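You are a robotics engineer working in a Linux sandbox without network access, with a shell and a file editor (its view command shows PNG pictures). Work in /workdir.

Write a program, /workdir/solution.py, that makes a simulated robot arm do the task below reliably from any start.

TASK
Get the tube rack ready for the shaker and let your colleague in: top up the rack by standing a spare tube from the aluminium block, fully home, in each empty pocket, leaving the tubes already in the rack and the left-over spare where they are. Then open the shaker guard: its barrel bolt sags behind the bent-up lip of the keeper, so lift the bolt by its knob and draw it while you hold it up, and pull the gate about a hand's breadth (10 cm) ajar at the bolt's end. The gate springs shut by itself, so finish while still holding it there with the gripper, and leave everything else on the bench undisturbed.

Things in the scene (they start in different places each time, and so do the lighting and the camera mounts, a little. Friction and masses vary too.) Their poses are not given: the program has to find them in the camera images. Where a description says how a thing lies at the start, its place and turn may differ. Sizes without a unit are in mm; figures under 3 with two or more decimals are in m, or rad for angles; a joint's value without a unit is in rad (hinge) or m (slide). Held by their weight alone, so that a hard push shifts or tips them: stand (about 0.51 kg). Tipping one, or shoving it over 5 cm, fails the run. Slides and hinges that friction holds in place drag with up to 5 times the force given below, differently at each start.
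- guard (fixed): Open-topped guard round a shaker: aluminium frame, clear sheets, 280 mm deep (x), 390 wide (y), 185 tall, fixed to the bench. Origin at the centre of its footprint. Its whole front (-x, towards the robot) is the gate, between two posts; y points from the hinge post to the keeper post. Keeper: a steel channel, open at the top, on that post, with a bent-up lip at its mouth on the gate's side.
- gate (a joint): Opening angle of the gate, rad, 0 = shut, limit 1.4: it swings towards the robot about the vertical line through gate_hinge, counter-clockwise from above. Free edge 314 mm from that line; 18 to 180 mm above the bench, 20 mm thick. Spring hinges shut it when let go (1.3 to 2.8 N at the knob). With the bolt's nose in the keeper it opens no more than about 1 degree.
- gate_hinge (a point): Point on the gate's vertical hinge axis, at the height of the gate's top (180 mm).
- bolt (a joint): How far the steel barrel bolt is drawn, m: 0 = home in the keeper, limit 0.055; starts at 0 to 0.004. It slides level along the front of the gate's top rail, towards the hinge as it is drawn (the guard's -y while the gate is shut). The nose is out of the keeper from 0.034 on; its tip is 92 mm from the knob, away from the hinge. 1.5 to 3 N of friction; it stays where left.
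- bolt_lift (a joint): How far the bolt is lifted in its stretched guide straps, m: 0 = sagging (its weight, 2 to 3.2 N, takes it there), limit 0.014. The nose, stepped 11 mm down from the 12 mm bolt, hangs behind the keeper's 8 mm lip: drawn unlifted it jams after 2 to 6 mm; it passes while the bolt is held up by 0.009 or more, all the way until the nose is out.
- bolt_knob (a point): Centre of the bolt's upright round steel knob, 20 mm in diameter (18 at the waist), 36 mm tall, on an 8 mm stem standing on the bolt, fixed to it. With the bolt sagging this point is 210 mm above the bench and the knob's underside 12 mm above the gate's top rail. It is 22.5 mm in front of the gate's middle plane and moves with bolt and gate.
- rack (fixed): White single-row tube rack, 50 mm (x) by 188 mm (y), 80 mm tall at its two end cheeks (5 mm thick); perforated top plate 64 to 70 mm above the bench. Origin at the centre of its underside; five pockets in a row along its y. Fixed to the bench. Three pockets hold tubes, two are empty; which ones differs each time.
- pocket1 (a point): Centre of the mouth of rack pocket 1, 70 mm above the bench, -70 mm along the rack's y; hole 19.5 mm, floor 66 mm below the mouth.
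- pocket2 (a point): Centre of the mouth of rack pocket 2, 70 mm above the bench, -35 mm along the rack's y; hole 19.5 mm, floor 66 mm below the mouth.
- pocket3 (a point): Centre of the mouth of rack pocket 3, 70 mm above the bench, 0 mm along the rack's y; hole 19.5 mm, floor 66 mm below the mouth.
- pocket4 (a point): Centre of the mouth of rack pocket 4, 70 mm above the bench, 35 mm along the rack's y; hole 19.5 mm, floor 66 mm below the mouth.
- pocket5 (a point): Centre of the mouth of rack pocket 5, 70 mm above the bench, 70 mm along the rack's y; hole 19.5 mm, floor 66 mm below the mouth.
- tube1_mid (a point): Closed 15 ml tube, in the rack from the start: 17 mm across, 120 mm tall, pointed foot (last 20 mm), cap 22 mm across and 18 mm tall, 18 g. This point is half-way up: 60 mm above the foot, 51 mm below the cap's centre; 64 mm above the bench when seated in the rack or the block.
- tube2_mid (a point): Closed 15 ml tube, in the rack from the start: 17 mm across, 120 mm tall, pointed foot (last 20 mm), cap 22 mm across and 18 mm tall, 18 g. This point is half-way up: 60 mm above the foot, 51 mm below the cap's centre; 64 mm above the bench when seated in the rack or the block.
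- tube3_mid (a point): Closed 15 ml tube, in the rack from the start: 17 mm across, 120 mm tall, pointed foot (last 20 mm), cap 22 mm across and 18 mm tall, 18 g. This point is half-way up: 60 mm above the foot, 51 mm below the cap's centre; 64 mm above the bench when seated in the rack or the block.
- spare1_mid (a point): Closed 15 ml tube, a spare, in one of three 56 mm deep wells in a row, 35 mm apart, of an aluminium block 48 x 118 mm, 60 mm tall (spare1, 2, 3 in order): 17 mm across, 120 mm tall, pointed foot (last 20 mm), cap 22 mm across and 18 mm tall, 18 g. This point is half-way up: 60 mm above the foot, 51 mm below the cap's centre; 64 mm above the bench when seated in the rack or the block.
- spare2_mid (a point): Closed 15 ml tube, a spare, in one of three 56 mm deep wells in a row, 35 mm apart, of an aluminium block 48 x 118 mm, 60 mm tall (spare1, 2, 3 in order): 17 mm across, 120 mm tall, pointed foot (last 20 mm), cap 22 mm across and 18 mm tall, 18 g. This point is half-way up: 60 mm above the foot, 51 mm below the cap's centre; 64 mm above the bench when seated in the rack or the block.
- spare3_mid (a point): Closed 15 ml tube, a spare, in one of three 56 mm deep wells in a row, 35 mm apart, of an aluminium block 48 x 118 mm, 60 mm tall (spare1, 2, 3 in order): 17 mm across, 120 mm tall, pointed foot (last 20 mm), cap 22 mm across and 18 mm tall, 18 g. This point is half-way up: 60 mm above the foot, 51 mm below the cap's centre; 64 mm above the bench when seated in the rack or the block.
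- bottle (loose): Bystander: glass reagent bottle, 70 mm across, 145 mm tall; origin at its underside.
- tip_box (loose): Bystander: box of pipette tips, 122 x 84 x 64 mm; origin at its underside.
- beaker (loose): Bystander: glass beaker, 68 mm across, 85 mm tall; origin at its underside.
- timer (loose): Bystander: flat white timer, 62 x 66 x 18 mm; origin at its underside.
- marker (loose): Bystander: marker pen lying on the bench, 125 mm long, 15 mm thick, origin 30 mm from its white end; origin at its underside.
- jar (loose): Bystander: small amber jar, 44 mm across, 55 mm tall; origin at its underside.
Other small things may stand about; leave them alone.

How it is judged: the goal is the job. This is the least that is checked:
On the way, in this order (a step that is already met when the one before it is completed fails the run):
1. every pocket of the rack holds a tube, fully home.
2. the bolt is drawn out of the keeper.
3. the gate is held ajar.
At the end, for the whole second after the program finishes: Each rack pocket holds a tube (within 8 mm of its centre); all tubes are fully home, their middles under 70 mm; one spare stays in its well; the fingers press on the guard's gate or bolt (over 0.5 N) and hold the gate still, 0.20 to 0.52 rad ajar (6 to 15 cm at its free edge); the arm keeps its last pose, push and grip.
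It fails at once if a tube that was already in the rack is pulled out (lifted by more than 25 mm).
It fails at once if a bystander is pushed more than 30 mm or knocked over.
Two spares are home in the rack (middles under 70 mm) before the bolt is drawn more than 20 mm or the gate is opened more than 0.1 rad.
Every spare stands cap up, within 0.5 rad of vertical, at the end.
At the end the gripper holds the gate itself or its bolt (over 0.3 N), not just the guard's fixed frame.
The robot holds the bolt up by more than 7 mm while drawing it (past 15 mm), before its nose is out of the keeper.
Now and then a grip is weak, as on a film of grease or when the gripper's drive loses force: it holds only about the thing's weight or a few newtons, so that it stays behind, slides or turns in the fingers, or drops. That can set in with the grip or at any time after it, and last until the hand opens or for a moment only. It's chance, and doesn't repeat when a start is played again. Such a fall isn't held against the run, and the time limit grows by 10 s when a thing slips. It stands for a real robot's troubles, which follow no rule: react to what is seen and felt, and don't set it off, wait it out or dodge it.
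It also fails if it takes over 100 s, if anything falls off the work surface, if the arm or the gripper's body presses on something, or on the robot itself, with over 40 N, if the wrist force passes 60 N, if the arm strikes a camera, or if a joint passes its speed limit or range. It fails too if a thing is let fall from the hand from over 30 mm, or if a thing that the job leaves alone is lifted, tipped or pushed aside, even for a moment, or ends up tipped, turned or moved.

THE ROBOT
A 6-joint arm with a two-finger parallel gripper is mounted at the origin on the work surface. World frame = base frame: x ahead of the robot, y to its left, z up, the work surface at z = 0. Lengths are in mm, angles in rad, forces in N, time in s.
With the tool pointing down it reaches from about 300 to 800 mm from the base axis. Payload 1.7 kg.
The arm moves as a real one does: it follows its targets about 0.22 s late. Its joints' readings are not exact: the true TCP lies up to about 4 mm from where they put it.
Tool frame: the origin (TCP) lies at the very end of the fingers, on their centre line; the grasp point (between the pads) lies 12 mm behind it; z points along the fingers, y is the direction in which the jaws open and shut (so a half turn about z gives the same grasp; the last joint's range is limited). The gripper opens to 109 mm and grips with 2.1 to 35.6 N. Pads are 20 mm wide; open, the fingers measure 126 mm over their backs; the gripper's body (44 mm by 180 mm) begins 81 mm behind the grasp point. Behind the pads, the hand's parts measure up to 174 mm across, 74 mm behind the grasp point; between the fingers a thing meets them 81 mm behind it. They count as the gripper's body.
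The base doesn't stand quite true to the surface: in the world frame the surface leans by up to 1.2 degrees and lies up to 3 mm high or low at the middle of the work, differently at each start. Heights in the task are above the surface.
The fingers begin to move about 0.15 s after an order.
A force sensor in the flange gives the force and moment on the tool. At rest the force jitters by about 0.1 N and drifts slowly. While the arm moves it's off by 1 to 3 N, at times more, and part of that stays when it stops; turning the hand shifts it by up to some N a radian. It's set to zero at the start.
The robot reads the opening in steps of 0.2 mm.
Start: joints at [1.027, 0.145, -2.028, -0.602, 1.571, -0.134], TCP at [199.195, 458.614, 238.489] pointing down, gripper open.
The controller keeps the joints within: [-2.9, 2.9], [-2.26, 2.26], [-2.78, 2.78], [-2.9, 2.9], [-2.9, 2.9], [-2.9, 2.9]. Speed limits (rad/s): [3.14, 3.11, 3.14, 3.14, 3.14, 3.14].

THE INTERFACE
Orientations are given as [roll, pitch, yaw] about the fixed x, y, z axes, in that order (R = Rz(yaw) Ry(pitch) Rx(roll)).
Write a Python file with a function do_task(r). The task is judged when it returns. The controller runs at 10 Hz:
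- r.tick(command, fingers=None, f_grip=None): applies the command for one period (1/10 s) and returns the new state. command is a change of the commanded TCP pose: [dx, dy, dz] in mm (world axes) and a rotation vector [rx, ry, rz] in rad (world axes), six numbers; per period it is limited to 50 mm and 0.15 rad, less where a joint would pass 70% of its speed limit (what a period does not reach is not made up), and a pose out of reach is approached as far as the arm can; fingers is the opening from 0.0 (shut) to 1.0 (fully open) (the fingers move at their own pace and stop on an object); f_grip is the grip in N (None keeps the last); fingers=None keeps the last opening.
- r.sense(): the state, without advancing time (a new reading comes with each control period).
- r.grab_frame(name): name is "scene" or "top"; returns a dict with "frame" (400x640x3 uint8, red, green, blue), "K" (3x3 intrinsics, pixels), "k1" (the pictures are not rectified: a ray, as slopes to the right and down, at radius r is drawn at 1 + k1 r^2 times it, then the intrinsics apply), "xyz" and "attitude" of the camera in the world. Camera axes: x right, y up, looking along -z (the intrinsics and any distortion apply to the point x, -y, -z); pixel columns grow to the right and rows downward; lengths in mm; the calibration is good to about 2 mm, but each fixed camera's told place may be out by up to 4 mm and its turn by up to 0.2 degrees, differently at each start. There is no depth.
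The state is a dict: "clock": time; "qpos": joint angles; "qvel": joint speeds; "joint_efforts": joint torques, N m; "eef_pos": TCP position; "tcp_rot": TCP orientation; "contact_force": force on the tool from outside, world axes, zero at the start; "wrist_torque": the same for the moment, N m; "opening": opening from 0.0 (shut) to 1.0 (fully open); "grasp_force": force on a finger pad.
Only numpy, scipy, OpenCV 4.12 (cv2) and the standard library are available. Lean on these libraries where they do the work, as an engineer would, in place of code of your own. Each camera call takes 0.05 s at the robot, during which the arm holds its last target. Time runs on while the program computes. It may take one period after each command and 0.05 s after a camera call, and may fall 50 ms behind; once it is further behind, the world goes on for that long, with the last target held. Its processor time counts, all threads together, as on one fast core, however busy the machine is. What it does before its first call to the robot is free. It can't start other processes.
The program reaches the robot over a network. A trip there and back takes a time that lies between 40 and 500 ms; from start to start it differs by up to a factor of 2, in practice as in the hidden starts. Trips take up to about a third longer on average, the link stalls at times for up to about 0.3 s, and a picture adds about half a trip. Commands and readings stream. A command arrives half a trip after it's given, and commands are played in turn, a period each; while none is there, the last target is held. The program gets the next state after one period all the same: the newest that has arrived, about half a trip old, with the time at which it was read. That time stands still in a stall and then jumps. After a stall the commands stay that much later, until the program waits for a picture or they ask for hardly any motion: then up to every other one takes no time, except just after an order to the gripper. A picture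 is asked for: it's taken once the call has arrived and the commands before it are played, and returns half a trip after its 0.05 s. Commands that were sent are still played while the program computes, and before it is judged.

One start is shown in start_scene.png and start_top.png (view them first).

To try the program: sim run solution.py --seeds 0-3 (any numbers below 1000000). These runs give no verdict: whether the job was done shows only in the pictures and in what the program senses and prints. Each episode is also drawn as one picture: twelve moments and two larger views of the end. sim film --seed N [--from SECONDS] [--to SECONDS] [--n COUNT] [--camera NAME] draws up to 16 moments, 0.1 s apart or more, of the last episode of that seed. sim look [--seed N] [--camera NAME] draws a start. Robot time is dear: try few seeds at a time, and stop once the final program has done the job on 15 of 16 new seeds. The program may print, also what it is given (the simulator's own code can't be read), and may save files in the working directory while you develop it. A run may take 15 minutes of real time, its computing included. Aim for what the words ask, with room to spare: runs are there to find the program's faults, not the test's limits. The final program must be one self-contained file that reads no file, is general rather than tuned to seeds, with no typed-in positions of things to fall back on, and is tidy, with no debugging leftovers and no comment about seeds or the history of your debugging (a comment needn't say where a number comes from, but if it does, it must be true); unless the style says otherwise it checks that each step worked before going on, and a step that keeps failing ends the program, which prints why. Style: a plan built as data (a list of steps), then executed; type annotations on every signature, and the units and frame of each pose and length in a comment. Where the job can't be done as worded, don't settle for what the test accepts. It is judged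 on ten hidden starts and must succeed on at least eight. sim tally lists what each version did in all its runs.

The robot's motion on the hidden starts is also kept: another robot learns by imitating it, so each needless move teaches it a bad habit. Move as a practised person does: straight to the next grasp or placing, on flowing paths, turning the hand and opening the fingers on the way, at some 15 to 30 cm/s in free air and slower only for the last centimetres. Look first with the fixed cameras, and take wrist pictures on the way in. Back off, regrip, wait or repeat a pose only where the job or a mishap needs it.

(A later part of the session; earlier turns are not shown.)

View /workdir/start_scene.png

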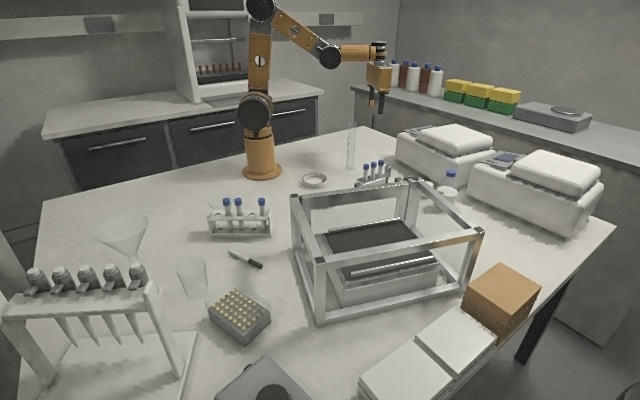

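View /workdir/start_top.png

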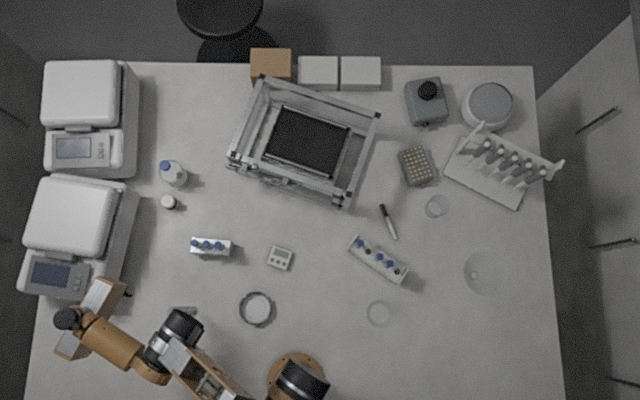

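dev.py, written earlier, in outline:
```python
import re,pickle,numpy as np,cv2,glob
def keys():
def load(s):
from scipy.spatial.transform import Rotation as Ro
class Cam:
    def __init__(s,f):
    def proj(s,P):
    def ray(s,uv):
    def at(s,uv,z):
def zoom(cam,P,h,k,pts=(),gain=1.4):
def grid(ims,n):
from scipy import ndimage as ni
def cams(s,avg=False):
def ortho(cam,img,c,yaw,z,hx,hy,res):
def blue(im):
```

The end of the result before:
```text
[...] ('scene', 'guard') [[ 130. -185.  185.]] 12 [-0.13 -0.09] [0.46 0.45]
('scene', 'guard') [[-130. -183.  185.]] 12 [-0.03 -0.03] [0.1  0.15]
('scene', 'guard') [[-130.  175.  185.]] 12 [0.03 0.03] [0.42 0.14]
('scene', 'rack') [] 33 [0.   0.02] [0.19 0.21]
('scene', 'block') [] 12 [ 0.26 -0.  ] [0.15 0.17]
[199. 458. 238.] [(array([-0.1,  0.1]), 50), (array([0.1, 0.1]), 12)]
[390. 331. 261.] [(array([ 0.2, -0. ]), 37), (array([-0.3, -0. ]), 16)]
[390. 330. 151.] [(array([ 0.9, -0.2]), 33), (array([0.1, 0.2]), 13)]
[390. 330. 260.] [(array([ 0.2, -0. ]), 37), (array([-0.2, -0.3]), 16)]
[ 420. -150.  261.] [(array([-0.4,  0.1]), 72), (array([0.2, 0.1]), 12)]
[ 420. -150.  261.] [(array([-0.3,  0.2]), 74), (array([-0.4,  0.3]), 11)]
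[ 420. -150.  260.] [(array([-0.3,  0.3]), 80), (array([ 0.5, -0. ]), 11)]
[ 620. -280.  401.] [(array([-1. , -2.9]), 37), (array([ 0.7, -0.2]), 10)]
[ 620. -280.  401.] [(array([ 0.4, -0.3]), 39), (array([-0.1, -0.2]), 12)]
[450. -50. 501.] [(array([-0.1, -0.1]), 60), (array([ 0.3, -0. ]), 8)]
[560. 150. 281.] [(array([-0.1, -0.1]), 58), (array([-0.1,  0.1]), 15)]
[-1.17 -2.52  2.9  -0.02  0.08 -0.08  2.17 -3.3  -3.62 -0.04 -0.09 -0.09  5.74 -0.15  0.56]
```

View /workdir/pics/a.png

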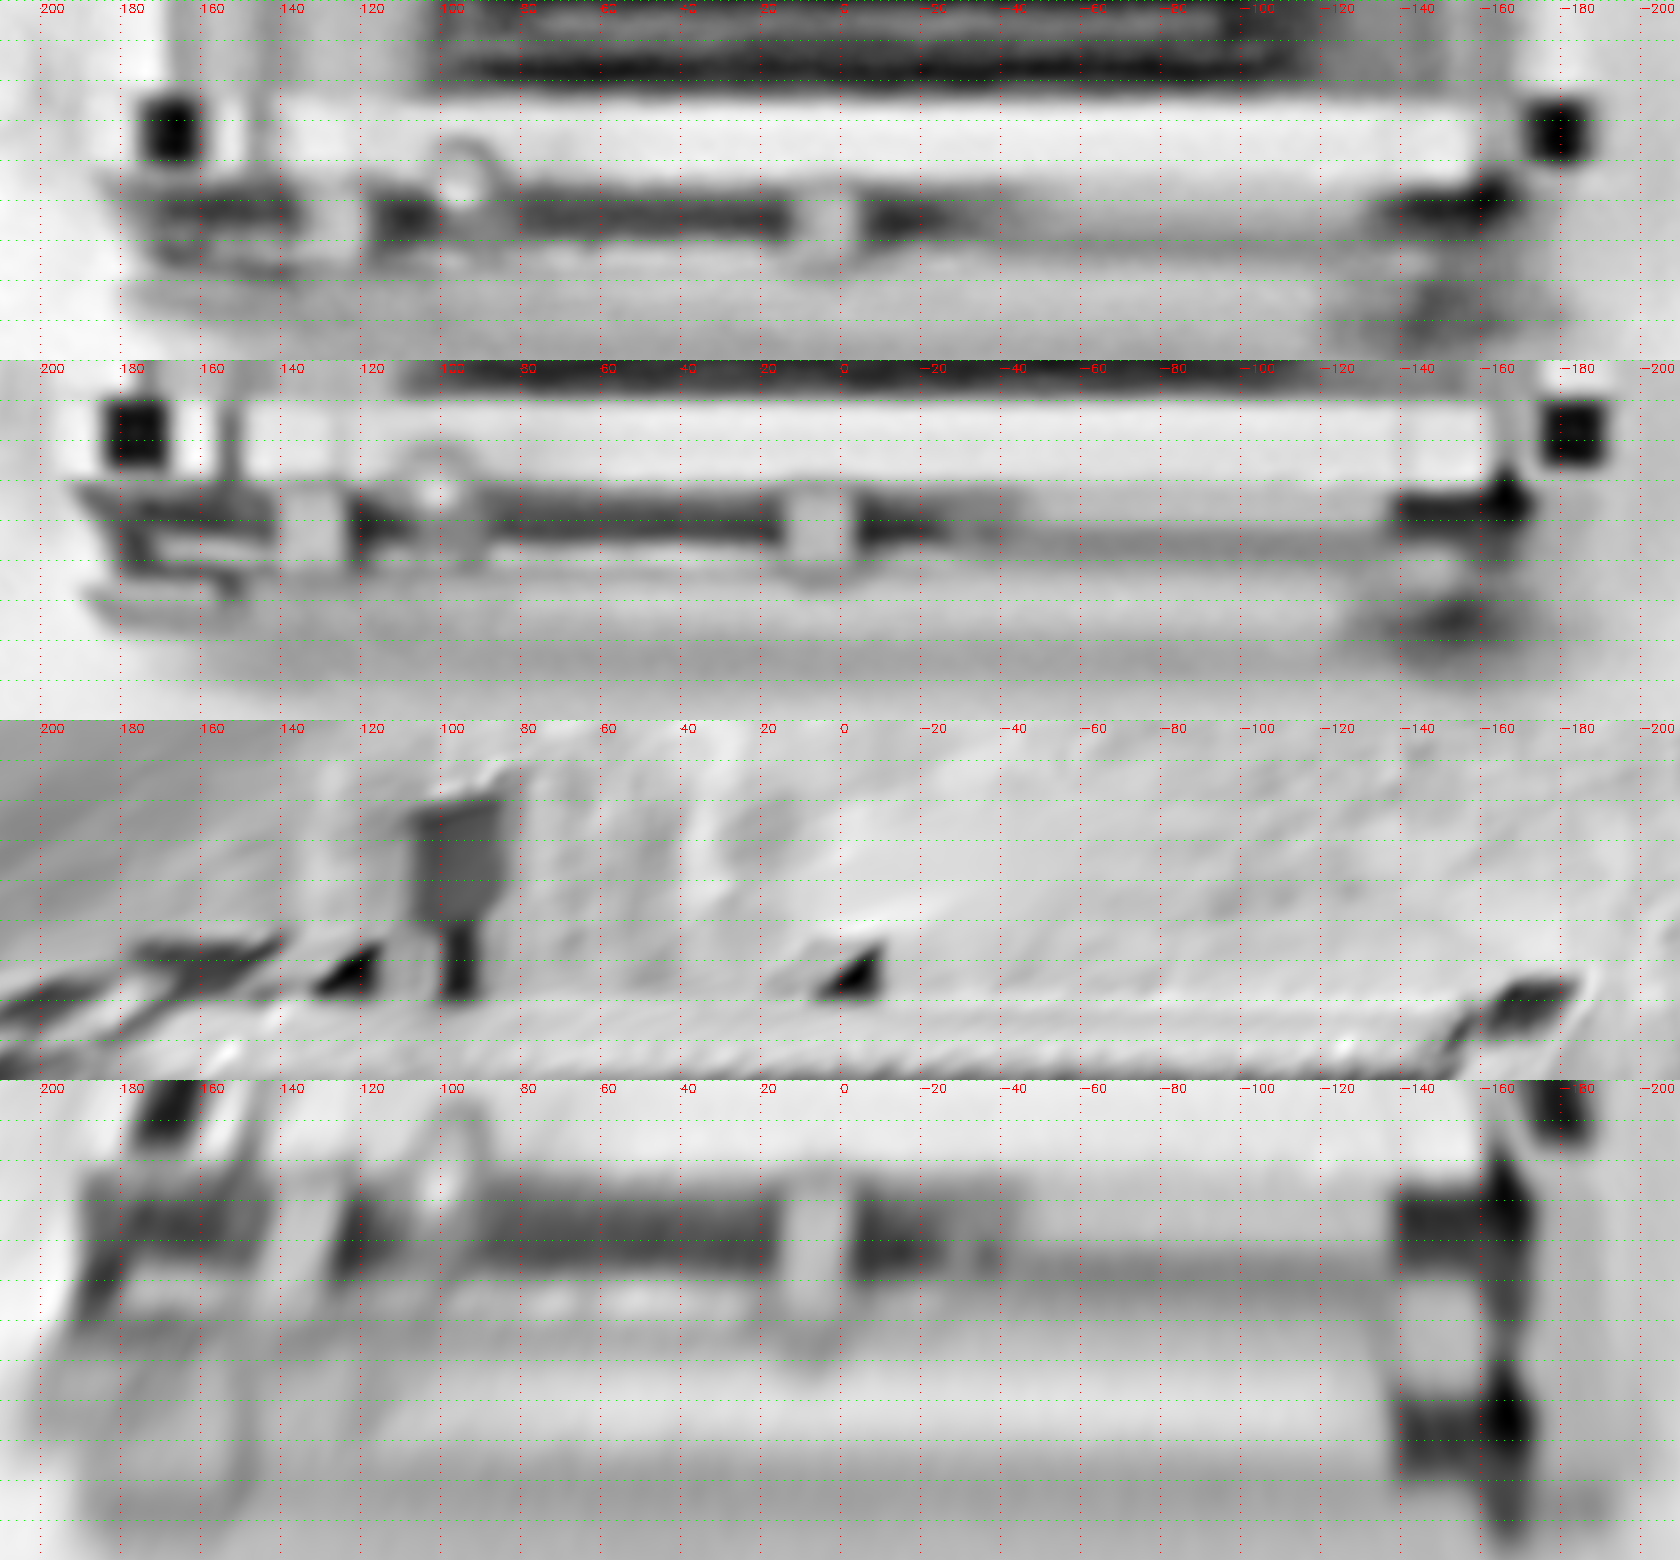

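```bash
cd /workdir; cat > mot.py <<'E'

# ---------------------------------------------------------------- moving

PERIOD = 0.1                      # s
FULL_OPENING = 109.0              # mm
ACCELERATION = 800.0              # mm/s^2
TURN_RATE = 1.0                   # rad/s


@dataclass
class Leg:
    """A straight run of the TCP to `point` (mm, world frame)."""
    point: Array
    speed: float                  # mm/s
    blend: float = 0.0            # mm cut off each side of the corner at `point`
    yaw: float | None = None      # rad about world z, reached by the end of the leg


def timed_path(start: Array, yaw: float, legs: list[Leg]) -> Array:
    """Rows of x, y, z (mm) and yaw (rad), world frame, one per period, from rest to rest."""
    knots, speeds = [np.r_[start, yaw]], []
    for leg in legs:
        knots.append(np.r_[leg.point, knots[-1][3] if leg.yaw is None else leg.yaw])
    lengths = np.maximum(np.linalg.norm(np.diff(knots, axis=0) * [1, 1, 1, 10], axis=1), 1e-3)
    cuts = np.array([0.0] + [leg.blend for leg in legs[:-1]] + [0.0])
    room = np.minimum(1.0, lengths / np.maximum(cuts[:-1] + cuts[1:], 1e-6))
    cuts[1:-1] *= np.minimum(room[:-1], room[1:])
    pieces = [knots[0][None]]
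    for i, leg in enumerate(legs):
        heading = (knots[i + 1] - knots[i]) / lengths[i]
        speed = min(leg.speed, TURN_RATE / max(abs(heading[3]), 1e-9))
        straight = lengths[i] - cuts[i] - cuts[i + 1]
        entry = knots[i + 1] - heading * cuts[i + 1]
        if straight > 1e-6:
            pieces.append(np.linspace(knots[i] + heading * cuts[i], entry, int(straight) + 3)[1:])
            speeds += [speed] * len(pieces[-1])
        if cuts[i + 1] > 0:
            leave = knots[i + 1] + (knots[i + 2] - knots[i + 1]) * cuts[i + 1] / lengths[i + 1]
            t = np.linspace(0, 1, int(cuts[i + 1]) + 3)[1:, None]
            pieces.append((1 - t) ** 2 * entry + 2 * t * (1 - t) * knots[i + 1] + t ** 2 * leave)
            speeds += [min(max(speed, legs[i + 1].speed), np.sqrt(ACCELERATION * cuts[i + 1]))] * len(t)
    path = np.vstack(pieces)
    steps = np.maximum(np.linalg.norm(np.diff(path, axis=0) * [1, 1, 1, 10], axis=1), 1e-9)
    travelled = 2 * ACCELERATION * np.r_[0.0, np.cumsum(steps)]
    squared = np.r_[0.0, speeds[:-1], 0.0] ** 2
    squared = np.minimum(np.minimum.accumulate(squared - travelled) + travelled,
                         np.minimum.accumulate((squared + travelled)[::-1])[::-1] - travelled)
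    speed = np.sqrt(np.maximum(squared, 0.0))
    times = np.r_[0.0, np.cumsum(2 * steps / (speed[:-1] + speed[1:]))]
    ticks = np.linspace(0, times[-1], int(np.ceil(times[-1] / PERIOD)) + 1)[1:]
    return np.column_stack([np.interp(ticks, times, column) for column in path.T])


class Arm:
    """Keeps the commanded TCP pose (mm, rad; world frame) and streams moves to the robot."""

    def __init__(self, robot: Any) -> None:
        self.robot = robot
        self.state: State = robot.sense()
        self.point = np.array(self.state["eef_pos"])
        self.attitude = Rotation.from_euler("xyz", self.state["tcp_rot"])
        self.yaw = float(self.state["tcp_rot"][2])
        self.up = UP                  # the tool points against this direction
        self.width = FULL_OPENING     # ordered opening, mm
        self.grip = 10.0              # ordered grip, N
        self.history: list[State] = [self.state]

    def opening(self) -> float:
        """Measured gap between the pads, mm."""
        return self.state["opening"] * FULL_OPENING

    def force(self, periods: int = 1) -> Array:
        """Force on the tool (N, world axes), averaged over the last periods."""
        return np.mean([s["contact_force"] for s in self.history[-periods:]], axis=0)

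    def tick(self, point: Array, yaw: float) -> None:
        attitude = (Rotation.from_rotvec(np.cross(UP, self.up))
                    * Rotation.from_euler("xyz", [np.pi, 0.0, yaw]))
        command = np.r_[point - self.point, (attitude * self.attitude.inv()).as_rotvec()]
        self.state = self.robot.tick(command, fingers=self.width / FULL_OPENING, f_grip=self.grip)
        self.point, self.yaw, self.attitude = np.array(point), yaw, attitude
        self.history.append(self.state)
        LOG.append((self.point,self.yaw,self.width,self.state))

    def move(self, legs: list[Leg], trouble: Callable[[], bool] = lambda: False) -> bool:
        """Run along the legs; False if `trouble` cut the move short."""
        for pose in timed_path(self.point, self.yaw, legs):
            self.tick(pose[:3], pose[3])
            if trouble():
                return False
        return True

    def hold(self, done: Callable[[], bool], limit: float) -> bool:
        """Keep the pose until `done`, for at most `limit` s."""
        for _ in range(round(limit / PERIOD)):
            if done():
                return True
            self.tick(self.point, self.yaw)
        return done()

    def arrive(self, within: float) -> bool:
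        """Let the lagging arm come within so many mm of its target."""
        return self.hold(lambda: np.linalg.norm(self.state["eef_pos"] - self.point) < within, 1.5)
LOG=[]
E
cat > e2.py <<'E'

import pickle
def do_task(r):
    shots={n:r.grab_frame(n) for n in CAMERAS}
    sv,fl=survey_bench(shots,r.sense()); arm=Arm(r); arm.up=sv.normal(); M=[]; pics=[]
    def mark(x): M.append((len(LOG),x))
    def wait(t): arm.hold(lambda:False,t)
    def look():
        sh={n:r.grab_frame(n) for n in CAMERAS}; st=r.sense(); pics.append((st,sh)); DBG.clear()
        sight_hand(sv,{n:Picture(x) for n,x in sh.items()},st,3); sv.solve(); print(DBG['hand'])
    B=lambda z:sv.world('block',slot(-1,z))
    arm.width=42
    arm.move([Leg(B(235),280,60,sv.pose('block')[2]+np.pi/2),Leg(B(103),120)]); wait(.8); b0=B(103); look(); print(B(103)-b0)
    for z in (103,86,80,76,72,68):
        arm.move([Leg(B(z),60)]); wait(.5); mark('close %d'%z); arm.width=0; arm.grip=6; wait(.9); print(z,arm.opening(),arm.state['grasp_force']); arm.width=42; wait(.4)
    arm.move([Leg(B(75),60)]); wait(.5); arm.width=0; wait(.8)
    k=[k for k in range(-2,3) if k not in fl][0]
    Rk=lambda z:sv.world('rack',slot(k,z)); mark('carry')
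    arm.move([Leg(B(225),250,60),Leg(Rk(225),280,60,sv.pose('rack')[2]+np.pi/2),Leg(Rk(155),150)]); wait(.8); r0=Rk(0); look(); print(Rk(0)-r0); mark('insert')
    arm.move([Leg(r0+155*arm.up,40),Leg(r0+85*arm.up,40),Leg(r0+73*arm.up,8)]); wait(.8); mark('side')
    p=arm.point; ax=turn(sv.pose('rack')[2])
    for d in (0,1):
        arm.move([Leg(p+4*arm.up+ax[:,d]*5,6)]); arm.move([Leg(p+4*arm.up-ax[:,d]*5,6)]); arm.move([Leg(p+4*arm.up,6)]); mark('side')
    arm.width=42; wait(.5)
    K=lambda z,d=0:sv.world('guard',[-153,95-d,z]); mark('to knob')
    arm.move([Leg(Rk(255),250,60),Leg(K(255),280,25,sv.pose('guard')[2]+np.pi/2),Leg(K(198),100)]); wait(.8); k0=K(0); look(); print(K(0)-k0)
    mark('close knob'); arm.width=0; arm.grip=15; wait(1.2); mark('lift')
    arm.move([Leg(K(216),8)],lambda:arm.force()[2]<-12); wait(.5); mark('down'); arm.move([Leg(arm.point-3*arm.up,10)]); wait(.5); z=sv.local('guard',arm.point)[2]; mark('draw')
    p=arm.point; f0=arm.force(4); arm.move([Leg(p+K(0,46)-K(0),30)],lambda:np.linalg.norm(arm.force()-f0)>25); wait(.6); mark('swing')
    H=sv.world('guard',[-144,-163,200]); p=arm.point; y=arm.yaw
    arm.move([Leg(H+turn(a)@(p-H)-a/.32*4*UP,40,0,y+a) for a in np.linspace(0.02,.32,16)],lambda:np.linalg.norm(arm.force()-f0)>25); wait(1)
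    pickle.dump((LOG,M,pics,sv.params),open('data/e2.pkl','wb'))
E
cat per.py mot.py e2.py > ex2.py; sim run ex2.py --seeds 3; cat > sh.py <<'E'
from dev import *
import sys
L,M,pics,par=pickle.load(open(sys.argv[1],'rb')); M=dict(M)
for i,(p,y,w,s) in enumerate(L):
    if i in M: print('---',M[i])
    if int(sys.argv[2])<=i<int(sys.argv[3]):
        R=Ro.from_euler('z',y-np.pi/2).as_matrix()
        print(i,'%.1f'%s['clock'],p.round(1),((s['eef_pos']-p)@R).round(1),'F',(s['contact_force']@R).round(1),(s['wrist_torque']@R*1000).round(),'%.1f %.1f'%(s['opening']*109,s['grasp_force']))
E
python3 sh.py data/e2.pkl 20 150
```

```text
seed 3: ran (51.23 s, 0.17 s of it while the program computed)
  peaks (forces smoothed over 0.04 s; joint_speed as a share of its limit): {'wrist_N': 26.48, 'joint_speed': 0.32}
  printed:
    [('top', array([-0.5,  0.3]), 69.2066650390625), ('scene', array([ 1.00000000e+00, -1.11022302e-16]), 16.339693069458008)]
    [ 0.05817555 -0.98203807  0.24934969]
    103 21.84208494208494 5.997134149074554
    86 21.66873506159221 5.99936842918396
    80 20.801985659128515 7.204718738794327
    76 20.62863577863578 5.993075519800186
    72 16.988288288288288 0.3733517637010664
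    68 16.81493840779555 6.000089719891548
    [('top', array([-1.5, -0.9]), 66.13478088378906), ('scene', array([1.8, 0.3]), 15.119413375854492)]
    [-1.29055554 -2.0099698   0.379795  ]
    [('top', array([-0.3,  0.1]), 70.71129608154297), ('scene', array([ 0.3, -0.7]), 20.755634307861328)]
    [ 0.06558305 -0.49767321 -0.42916048]
seed 3 drawn, picture: /workdir/pics/film_16_3.png
1 run
20 2.5 [425.8 262.7 107. ] [ 0.1  0.8 46.4] F [-1.1 -0.4  0.1] [-13.  21.  13.] 42.0 0.0
21 2.7 [425.8 262.7 103. ] [ 0.6  0.8 34.4] F [-0.8 -0.3 -1.3] [-11.  30.  13.] 42.0 0.0
22 2.8 [425.8 262.7 103. ] [ 0.8  0.8 24.5] F [-0.6 -0.5 -0.4] [-10.  21.   7.] 42.0 0.0
23 2.9 [425.8 262.7 103. ] [ 0.5  0.6 13. ] F [-0.7 -1.2 -0.6] [-10.   9.   1.] 42.0 0.0
24 3.0 [425.8 262.7 103. ] [0.3 0.5 6.3] F [-0.4 -0.2 -1.5] [-4. 22. -1.] 42.0 0.0
25 3.1 [425.8 262.7 103. ] [0.4 0.5 3.4] F [-0.9  0.3 -0.9] [-11.  25.  -2.] 42.0 0.0
26 3.2 [425.8 262.7 103. ] [0.6 0.6 2.7] F [-0.5  0.1 -0.2] [-2. 13.  7.] 42.0 0.0
27 3.3 [425.8 262.7 103. ] [0.6 0.5 2.2] F [-0.4 -0.6 -0.2] [-27.  25.   4.] 42.0 0.0
28 3.4 [425.8 262.7 103. ] [0.5 0.5 1.7] F [-0.8 -0.6 -0.5] [-7. 26.  4.] 42.0 0.0
29 3.5 [425.8 262.7 103. ] [0.4 0.4 1.3] F [-0.4 -0.2 -0.6] [-11.  25.   5.] 42.0 0.0
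30 4.0 [425.9 261.7 103.3] [0.3 1.4 0.6] F [-0.9  0.1 -0.6] [-15.  25.  11.] 42.0 0.0
31 4.1 [425.9 261.7 103.3] [0.3 1.4 0.6] F [-1.1 -0.  -0.5] [-13.  28.  10.] 42.0 0.0
32 4.2 [425.9 261.7 103.3] [0.2 1.1 0.5] F [-0.6  0.2 -0.5] [-0. 10.  6.] 42.0 0.0
33 4.3 [425.9 261.7 103.3] [0.1 0.6 0.2] F [-0.9  0.1 -0.6] [-9. 19.  8.] 42.0 0.0
34 4.4 [425.9 261.7 103.3] [0.1 0.4 0.2] F [-1.5 -0.1 -0.4] [-13.  42.  16.] 42.0 0.0
35 4.5 [425.9 261.7 103.3] [0.  0.3 0.1] F [-1.7  0.  -0.5] [-6. 33. 12.] 42.0 0.0
--- close 103
36 4.6 [425.9 261.7 103.3] [0.  0.3 0.1] F [-1.4 -0.2  0. ] [-9. 27. 18.] 42.0 0.0
37 4.7 [425.9 261.7 103.3] [0.  0.3 0.1] F [-1.5  0.2 -0.4] [-17.  30.  11.] 42.0 0.0
38 4.8 [425.9 261.7 103.3] [0.  0.3 0.1] F [-1.6 -0.1 -0.2] [-4. 28. 14.] 41.8 0.0
39 4.9 [425.9 261.7 103.3] [0.  0.3 0.1] F [-1.8  0.2 -0.2] [-2. 40.  8.] 29.8 0.0
40 5.0 [425.9 261.7 103.3] [0.  0.3 0.1] F [-1.8  0.2 -0.3] [-13.  48.  12.] 21.8 6.0
41 5.1 [425.9 261.7 103.3] [0.  0.3 0.1] F [-1.5  0.   0.1] [-12.  51.  19.] 21.8 6.0
42 5.2 [425.9 261.7 103.3] [0.  0.3 0.1] F [-1.9  0.3 -0.2] [-3. 43.  7.] 21.8 6.0
43 5.3 [425.9 261.7 103.3] [0.1 0.3 0.1] F [-1.8 -0.   0.2] [-14.  46.  16.] 21.8 6.0
44 5.4 [425.9 261.7 103.3] [0.  0.3 0.2] F [-1.3  0.1 -0.7] [-0. 34.  9.] 21.8 6.0
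45 5.5 [425.9 261.7 103.3] [0.2 0.3 0.6] F [-0.9 -0.2 -0.8] [-3. 21.  3.] 21.8 6.0
46 5.6 [425.9 261.7 103.3] [0.2 0.4 0.8] F [-0.6  0.2 -0.7] [-6. 13.  4.] 21.8 6.0
47 5.7 [425.9 261.7 103.3] [0.2 0.4 0.8] F [-0.5  0.1 -0.5] [-8. 26.  7.] 22.4 0.0
48 5.8 [425.9 261.7 103.3] [0.3 0.4 0.8] F [-0.5 -0.1 -0.4] [-3. 26. -4.] 32.8 0.0
49 5.9 [426.  261.7 100.2] [0.2 0.4 3.9] F [-0.5  0.2 -0.5] [-2. 23.  4.] 40.6 0.0
50 6.0 [426.1 261.7  94.8] [0.1 0.3 9.3] F [-0.4  0.2 -0.7] [-14.  16.   0.] 41.8 0.0
51 6.1 [426.2 261.8  89.4] [ 0.4  0.5 15.1] F [-0.2 -0.1 -0.9] [-15.  16.   0.] 42.0 0.0
52 6.2 [426.2 261.8  86.3] [ 1.2  0.8 18.4] F [-0.8 -0.8  0.2] [-13.  20.   7.] 42.0 0.0
53 6.3 [426.2 261.8  86.3] [ 1.1  0.7 13.5] F [-0.8  0.6 -0.7] [ 2. 19.  0.] 42.0 0.0
54 6.4 [426.2 261.8  86.3] [0.5 0.5 8.2] F [-0.6  0.3 -0.9] [-7. 29.  2.] 42.0 0.0
55 6.5 [426.2 261.8  86.3] [-0.2  0.3  2.8] F [-1.1  0.  -0.6] [-6. 31. -0.] 42.0 0.0
56 6.6 [426.2 261.8  86.3] [-0.   0.4  1.4] F [-0.2  0.5  0.5] [13. 14.  1.] 42.0 0.0
57 6.7 [426.2 261.8  86.3] [0.2 0.5 1.3] F [-0.6  0.4  0.1] [-4. 16. 15.] 42.0 0.0
--- close 86
58 6.8 [426.2 261.8  86.3] [0.4 0.5 1.3] F [-0.7  0.7  0.5] [ 3. 22. 13.] 42.0 0.0
59 6.9 [426.2 261.8  86.3] [0.3 0.5 1.2] F [-0.6  0.3 -0.1] [-3. 28.  1.] 42.0 0.0
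60 7.0 [426.2 261.8  86.3] [0.3 0.5 1.1] F [-1.   0.1  0.2] [-1. 37.  7.] 41.4 0.0
61 7.1 [426.2 261.8  86.3] [0.3 0.5 1. ] F [-1.  -0.1  0.1] [-10.  21.   7.] 29.8 0.0
62 7.2 [426.2 261.8  86.3] [0.3 0.5 0.9] F [-0.7 -0.4  0.1] [-18.  63.   4.] 21.7 6.0
63 7.3 [426.2 261.8  86.3] [0.4 0.3 0.9] F [-1.2 -0.6  0. ] [-8. 72.  6.] 21.7 6.0
64 7.4 [426.2 261.8  86.3] [0.4 0.2 0.9] F [-1.1 -0.1 -0.3] [-9. 23.  0.] 21.7 6.0
65 7.5 [426.2 261.8  86.3] [0.4 0.2 0.9] F [-1.  -0.3 -0.3] [-10.  26.  10.] 21.7 6.0
66 7.6 [426.2 261.8  86.3] [0.4 0.3 0.9] F [-0.9 -0.5 -0.2] [-20.  20.   1.] 21.7 6.0
67 7.7 [426.2 261.8  86.3] [0.4 0.3 0.9] F [-1.3 -0.5 -0.3] [-15.  18.   4.] 21.7 6.0
68 7.8 [426.2 261.8  86.3] [0.4 0.2 0.9] F [-0.8 -0.3  0. ] [-16.  31.  -2.] 21.7 6.0
69 7.9 [426.2 261.8  86.3] [0.4 0.2 0.9] F [-1.1 -0.5 -0.3] [-18.  27.  18.] 21.7 6.0
70 8.0 [426.2 261.8  86.3] [0.4 0.3 0.9] F [-1.  -0.3 -0.1] [-11.  36.  10.] 31.4 0.0
71 8.1 [426.3 261.8  83.3] [0.3 0.3 3.9] F [-1.  -0.7 -0.3] [-9. 31.  7.] 40.6 0.0
72 8.2 [426.3 261.8  80.3] [0.2 0.2 6.9] F [-1.  -0.3 -0.3] [-14.  32.  11.] 41.8 0.0
73 8.3 [426.3 261.8  80.3] [0.4 0.3 6.5] F [-1.  -0.8 -0. ] [-14.  39.  -1.] 42.0 0.0
74 8.4 [426.3 261.8  80.3] [0.5 0.3 5.1] F [-0.3 -1.  -0.3] [-7. 13.  6.] 42.0 0.0
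75 8.5 [426.3 261.8  80.3] [0.1 0.2 2.5] F [-0.7 -0.2 -1.1] [-1. 29. 11.] 42.0 0.0
76 8.6 [426.3 261.8  80.3] [-0.   0.1  0.9] F [-0.6  0.6 -1.2] [-13.  16. -11.] 42.0 0.0
77 8.7 [426.3 261.8  80.3] [0.2 0.2 0.8] F [-0.3  0.4 -0.9] [ 2. 16.  6.] 42.0 0.0
--- close 80
78 8.8 [426.3 261.8  80.3] [0.3 0.2 0.9] F [-0.7  0.8 -0.6] [-2. 20. 16.] 42.0 0.0
79 8.9 [426.3 261.8  80.3] [0.4 0.3 1. ] F [-0.8  0.6 -0.8] [-5. 20.  5.] 42.0 0.0
80 9.0 [426.3 261.8  80.3] [0.4 0.3 1. ] F [-0.6  0.6 -0.9] [-7. 18.  1.] 42.0 0.0
81 9.1 [426.3 261.8  80.3] [0.4 0.2 1. ] F [-0.5  0.6 -1.1] [11. 17. -5.] 32.2 0.0
82 9.2 [426.3 261.8  80.3] [0.4 0.2 1. ] F [-1.   0.8 -1.1] [ 2. 21. -1.] 20.8 7.3
83 9.3 [426.3 261.8  80.3] [0.4 0.2 1. ] F [-0.9  0.6  0. ] [-12.  25.  -1.] 20.8 7.2
84 9.4 [426.3 261.8  80.3] [0.5 0.3 1. ] F [-1.1  0.6  0.4] [-4. 42. 10.] 20.8 7.2
85 9.5 [426.3 261.8  80.3] [0.5 0.3 1. ] F [-1.1  0.6  0.3] [-9. 49. 16.] 20.8 7.2
86 9.6 [426.3 261.8  80.3] [0.5 0.3 1. ] F [-1.3  0.4  0.6] [ 3. 53. 15.] 20.8 7.2
87 9.7 [426.3 261.8  80.3] [0.5 0.3 1. ] F [-0.9  0.6  0.7] [-4. 43. 13.] 20.8 7.2
88 9.8 [426.3 261.8  80.3] [0.5 0.3 1. ] F [-1.2  0.3  0.4] [ 4. 57. 11.] 20.8 7.2
89 9.9 [426.3 261.8  80.3] [0.5 0.3 0.9] F [-1.1  0.5  0.8] [-7. 42. 15.] 20.8 7.2
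90 10.0 [426.3 261.8  80.3] [0.5 0.2 0.9] F [-0.6  0.9 -0.7] [ 1. 31. 13.] 30.5 0.0
91 10.1 [426.3 261.8  78.3] [0.4 0.2 2.9] F [-0.9  0.6 -0.9] [-3. 24. 11.] 40.4 0.0
92 10.2 [426.4 261.8  76.3] [0.4 0.2 4.9] F [-0.7  0.5 -0.6] [ 1. 19. 10.] 41.8 0.0
93 10.3 [426.4 261.8  76.3] [0.3 0.2 4.6] F [-1.2  0.2 -0.8] [-5. 34.  7.] 42.0 0.0
94 10.4 [426.4 261.8  76.3] [0.5 0.3 3.7] F [-1.   0.6 -1.2] [-9. 26. 16.] 42.0 0.0
95 10.5 [426.4 261.8  76.3] [0.1 0.1 1.7] F [-1.1  0.  -0.1] [-1. 33.  2.] 42.0 0.0
96 10.6 [426.4 261.8  76.3] [0.  0.1 1. ] F [-0.3  0.5 -0.6] [ 0. 22.  9.] 42.0 0.0
97 10.7 [426.4 261.8  76.3] [0.2 0.1 0.8] F [-0.4 -0.3 -1.1] [-8. 17. -2.] 42.0 0.0
--- close 76
98 10.8 [426.4 261.8  76.3] [0.3 0.2 0.9] F [-0.5  0.1 -0.6] [-7. 17. -4.] 42.0 0.0
99 10.9 [426.4 261.8  76.3] [0.3 0.2 0.9] F [-0.8 -0.2 -0.6] [-7. 22. -1.] 42.0 0.0
100 11.0 [426.4 261.8  76.3] [0.3 0.2 0.9] F [-0.6  0.1 -0.5] [-17.  24.  -5.] 42.0 0.0
101 11.1 [426.4 261.8  76.3] [0.3 0.2 0.9] F [-0.3  0.2 -0.7] [-19.  11.   8.] 36.8 0.0
102 11.2 [426.4 261.8  76.3] [0.3 0.2 0.9] F [-0.8  0.  -0.8] [-14.  39.  -1.] 20.6 6.0
103 11.3 [426.4 261.8  76.3] [0.3 0.2 0.9] F [-1.1 -0.1 -0.7] [-12.  38.   6.] 20.6 6.0
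104 11.4 [426.4 261.8  76.3] [0.3 0.2 0.9] F [-0.5  0.1 -0.5] [-17.  30.  13.] 20.6 6.0
105 11.5 [426.4 261.8  76.3] [0.3 0.2 0.9] F [-0.5  0.1 -0.8] [-4. 33. 11.] 20.6 6.0
106 11.6 [426.4 261.8  76.3] [0.3 0.2 0.8] F [-0.9 -0.2  1. ] [-17.  16.   2.] 20.6 6.0
107 11.7 [426.4 261.8  76.3] [0.4 0.2 0.9] F [-0.9  0.2  0.6] [-15.  42.   7.] 20.6 6.0
108 11.8 [426.4 261.8  76.3] [0.4 0.2 0.9] F [-1.   0.2  0.5] [-20.  42.  19.] 20.6 6.0
109 11.9 [426.4 261.8  76.3] [0.4 0.2 0.9] F [-0.8 -0.   0.5] [-15.  47.  -1.] 20.6 6.0
110 12.0 [426.4 261.8  76.3] [0.4 0.2 0.8] F [-0.8 -0.1 -0.7] [-7. 24.  2.] 30.3 0.0
111 12.1 [426.4 261.8  74.3] [0.3 0.3 2.8] F [-0.5  0.  -0.6] [-18.  20.  -1.] 40.2 0.0
112 12.2 [426.5 261.8  72.3] [0.2 0.5 4.8] F [-0.8  0.3 -0.6] [-14.  24.  -3.] 41.8 0.0
113 12.3 [426.5 261.8  72.3] [0.1 0.5 4.5] F [-0.5 -0.1 -0.9] [-11.  36.  -4.] 42.0 0.0
114 12.4 [426.5 261.8  72.3] [0.3 0.5 3.7] F [-0.7 -0.7 -0.1] [-16.  28.  13.] 42.0 0.0
115 12.5 [426.5 261.8  72.3] [0.4 0.5 2.1] F [-1.4  0.5 -1. ] [-19.  29.   4.] 42.0 0.0
116 12.6 [426.5 261.8  72.3] [0.3 0.5 1.1] F [-0.1  0.3 -1.1] [-3. 28.  2.] 42.0 0.0
117 12.7 [426.5 261.8  72.3] [0.1 0.5 0.8] F [-1.  -0.2 -1. ] [-23.  34.   9.] 42.0 0.0
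--- close 72
118 12.8 [426.5 261.8  72.3] [0.2 0.5 0.9] F [-0.9  0.1 -0.4] [-7. 16. 11.] 42.0 0.0
119 12.9 [426.5 261.8  72.3] [0.2 0.5 0.9] F [-0.6  0.3 -0.7] [-13.  28.  11.] 42.0 0.0
120 13.0 [426.5 261.8  72.3] [0.2 0.5 0.9] F [-1.   0.2 -0.9] [-9. 22. 15.] 42.0 0.0
121 13.1 [426.5 261.8  72.3] [0.2 0.5 0.9] F [-1.1  0.1 -0.7] [-10.  25.   6.] 34.5 0.0
122 13.2 [426.5 261.8  72.3] [0.2 0.5 0.9] F [-1.3  0.6  0.1] [-8. 55.  8.] 18.7 5.2
123 13.3 [426.5 261.8  72.3] [0.3 0.5 1. ] F [-1.1  0.1  0.9] [-1. 75.  6.] 18.0 4.7
124 13.4 [426.5 261.8  72.3] [0.2 0.5 0.9] F [-1.5 -0.  -0.6] [-5. 74. 11.] 17.0 1.9
125 13.5 [426.5 261.8  72.3] [0.1 0.5 0.7] F [-1.   0.1 -0.5] [ 4. 19.  5.] 17.0 0.4
126 13.6 [426.5 261.8  72.3] [0.1 0.5 0.6] F [-0.9  0.4 -1. ] [-9. 21. 18.] 17.0 0.4
127 13.7 [426.5 261.8  72.3] [0.1 0.5 0.6] F [-0.9  0.1 -1. ] [-9. 24. 15.] 17.0 0.4
128 13.8 [426.5 261.8  72.3] [0.1 0.5 0.6] F [-1.   0.  -0.9] [-4. 21. 14.] 17.0 0.4
129 13.9 [426.5 261.8  72.3] [0.1 0.5 0.6] F [-1.   0.3 -0.8] [-2. 17. 15.] 17.0 0.4
130 14.0 [426.5 261.8  72.3] [0.1 0.5 0.6] F [-0.7  0.2 -0.7] [ 3. 24.  8.] 26.7 0.0
131 14.1 [426.5 261.8  70.3] [0.1 0.5 2.6] F [-0.9  0.4 -0.9] [-6. 24. -1.] 38.7 0.0
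132 14.2 [426.5 261.9  68.3] [0.  0.5 4.6] F [-1.3  0.6 -0.7] [ 2. 25.  1.] 41.6 0.0
133 14.3 [426.5 261.9  68.3] [0.2 0.5 4.6] F [-1.   0.2 -0.4] [-4. 16. 14.] 42.0 0.0
134 14.4 [426.5 261.9  68.3] [0.4 0.6 3.8] F [-0.4 -0.5 -0.6] [-13.  18.  10.] 42.0 0.0
135 14.5 [426.5 261.9  68.3] [0.2 0.5 2. ] F [-1.2  0.4 -0.5] [ 5. 25. 13.] 42.0 0.0
136 14.6 [426.5 261.9  68.3] [-0.1  0.4  1. ] F [-1.6  0.3 -0.5] [-8. 35. 16.] 42.0 0.0
137 14.7 [426.5 261.9  68.3] [0.  0.4 0.8] F [-1.7  0.5 -1. ] [-15.  35.  18.] 42.0 0.0
--- close 68
138 14.8 [426.5 261.9  68.3] [0.1 0.5 0.9] F [-1.7 -0.1 -0.8] [-12.  30.   6.] 42.0 0.0
139 14.9 [426.5 261.9  68.3] [0.1 0.5 0.9] F [-1.7 -0.2 -1. ] [-12.  42.  22.] 42.0 0.0
140 14.9 [426.5 261.9  68.3] [0.1 0.5 0.9] F [-1.6  0.1 -0.7] [-6. 31. 18.] 42.0 0.0
141 14.9 [426.5 261.9  68.3] [0.1 0.5 0.9] F [-1.6  0.1 -0.7] [-6. 31. 18.] 42.0 0.0
142 15.2 [426.5 261.9  68.3] [0.2 0.5 0.9] F [-1.8 -0.2 -0.7] [-21.  69.   2.] 17.3 0.2
143 15.3 [426.5 261.9  68.3] [0.2 0.5 0.9] F [-1.7  0.2 -0.9] [-4. 47. 26.] 16.8 6.0
144 15.4 [426.5 261.9  68.3] [0.2 0.5 0.9] F [-1.6  0.1 -0.7] [-5. 57. 11.] 16.8 6.0
145 15.5 [426.5 261.9  68.3] [0.2 0.5 0.9] F [-1.4  0.1 -0.9] [-7. 53.  9.] 16.8 6.0
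146 15.6 [426.5 261.9  68.3] [0.2 0.5 0.9] F [-1.5  0.3  1.3] [-25. 101.   7.] 16.8 6.0
147 15.7 [426.5 261.9  68.3] [0.2 0.5 0.9] F [-1.5 -0.   1.7] [-20. 117.   4.] 16.8 6.0
148 15.8 [426.5 261.9  68.3] [0.2 0.5 0.9] F [-1.6  0.3  1.6] [-14. 123.   5.] 16.8 6.0
149 15.9 [426.5 261.9  68.3] [0.2 0.5 0.8] F [-1.4  0.2  1.7] [-10. 120.  15.] 16.8 6.0
--- carry
--- insert
--- side
--- side
--- side
--- to knob
--- close knob
--- lift
--- down
--- draw
--- swing
```

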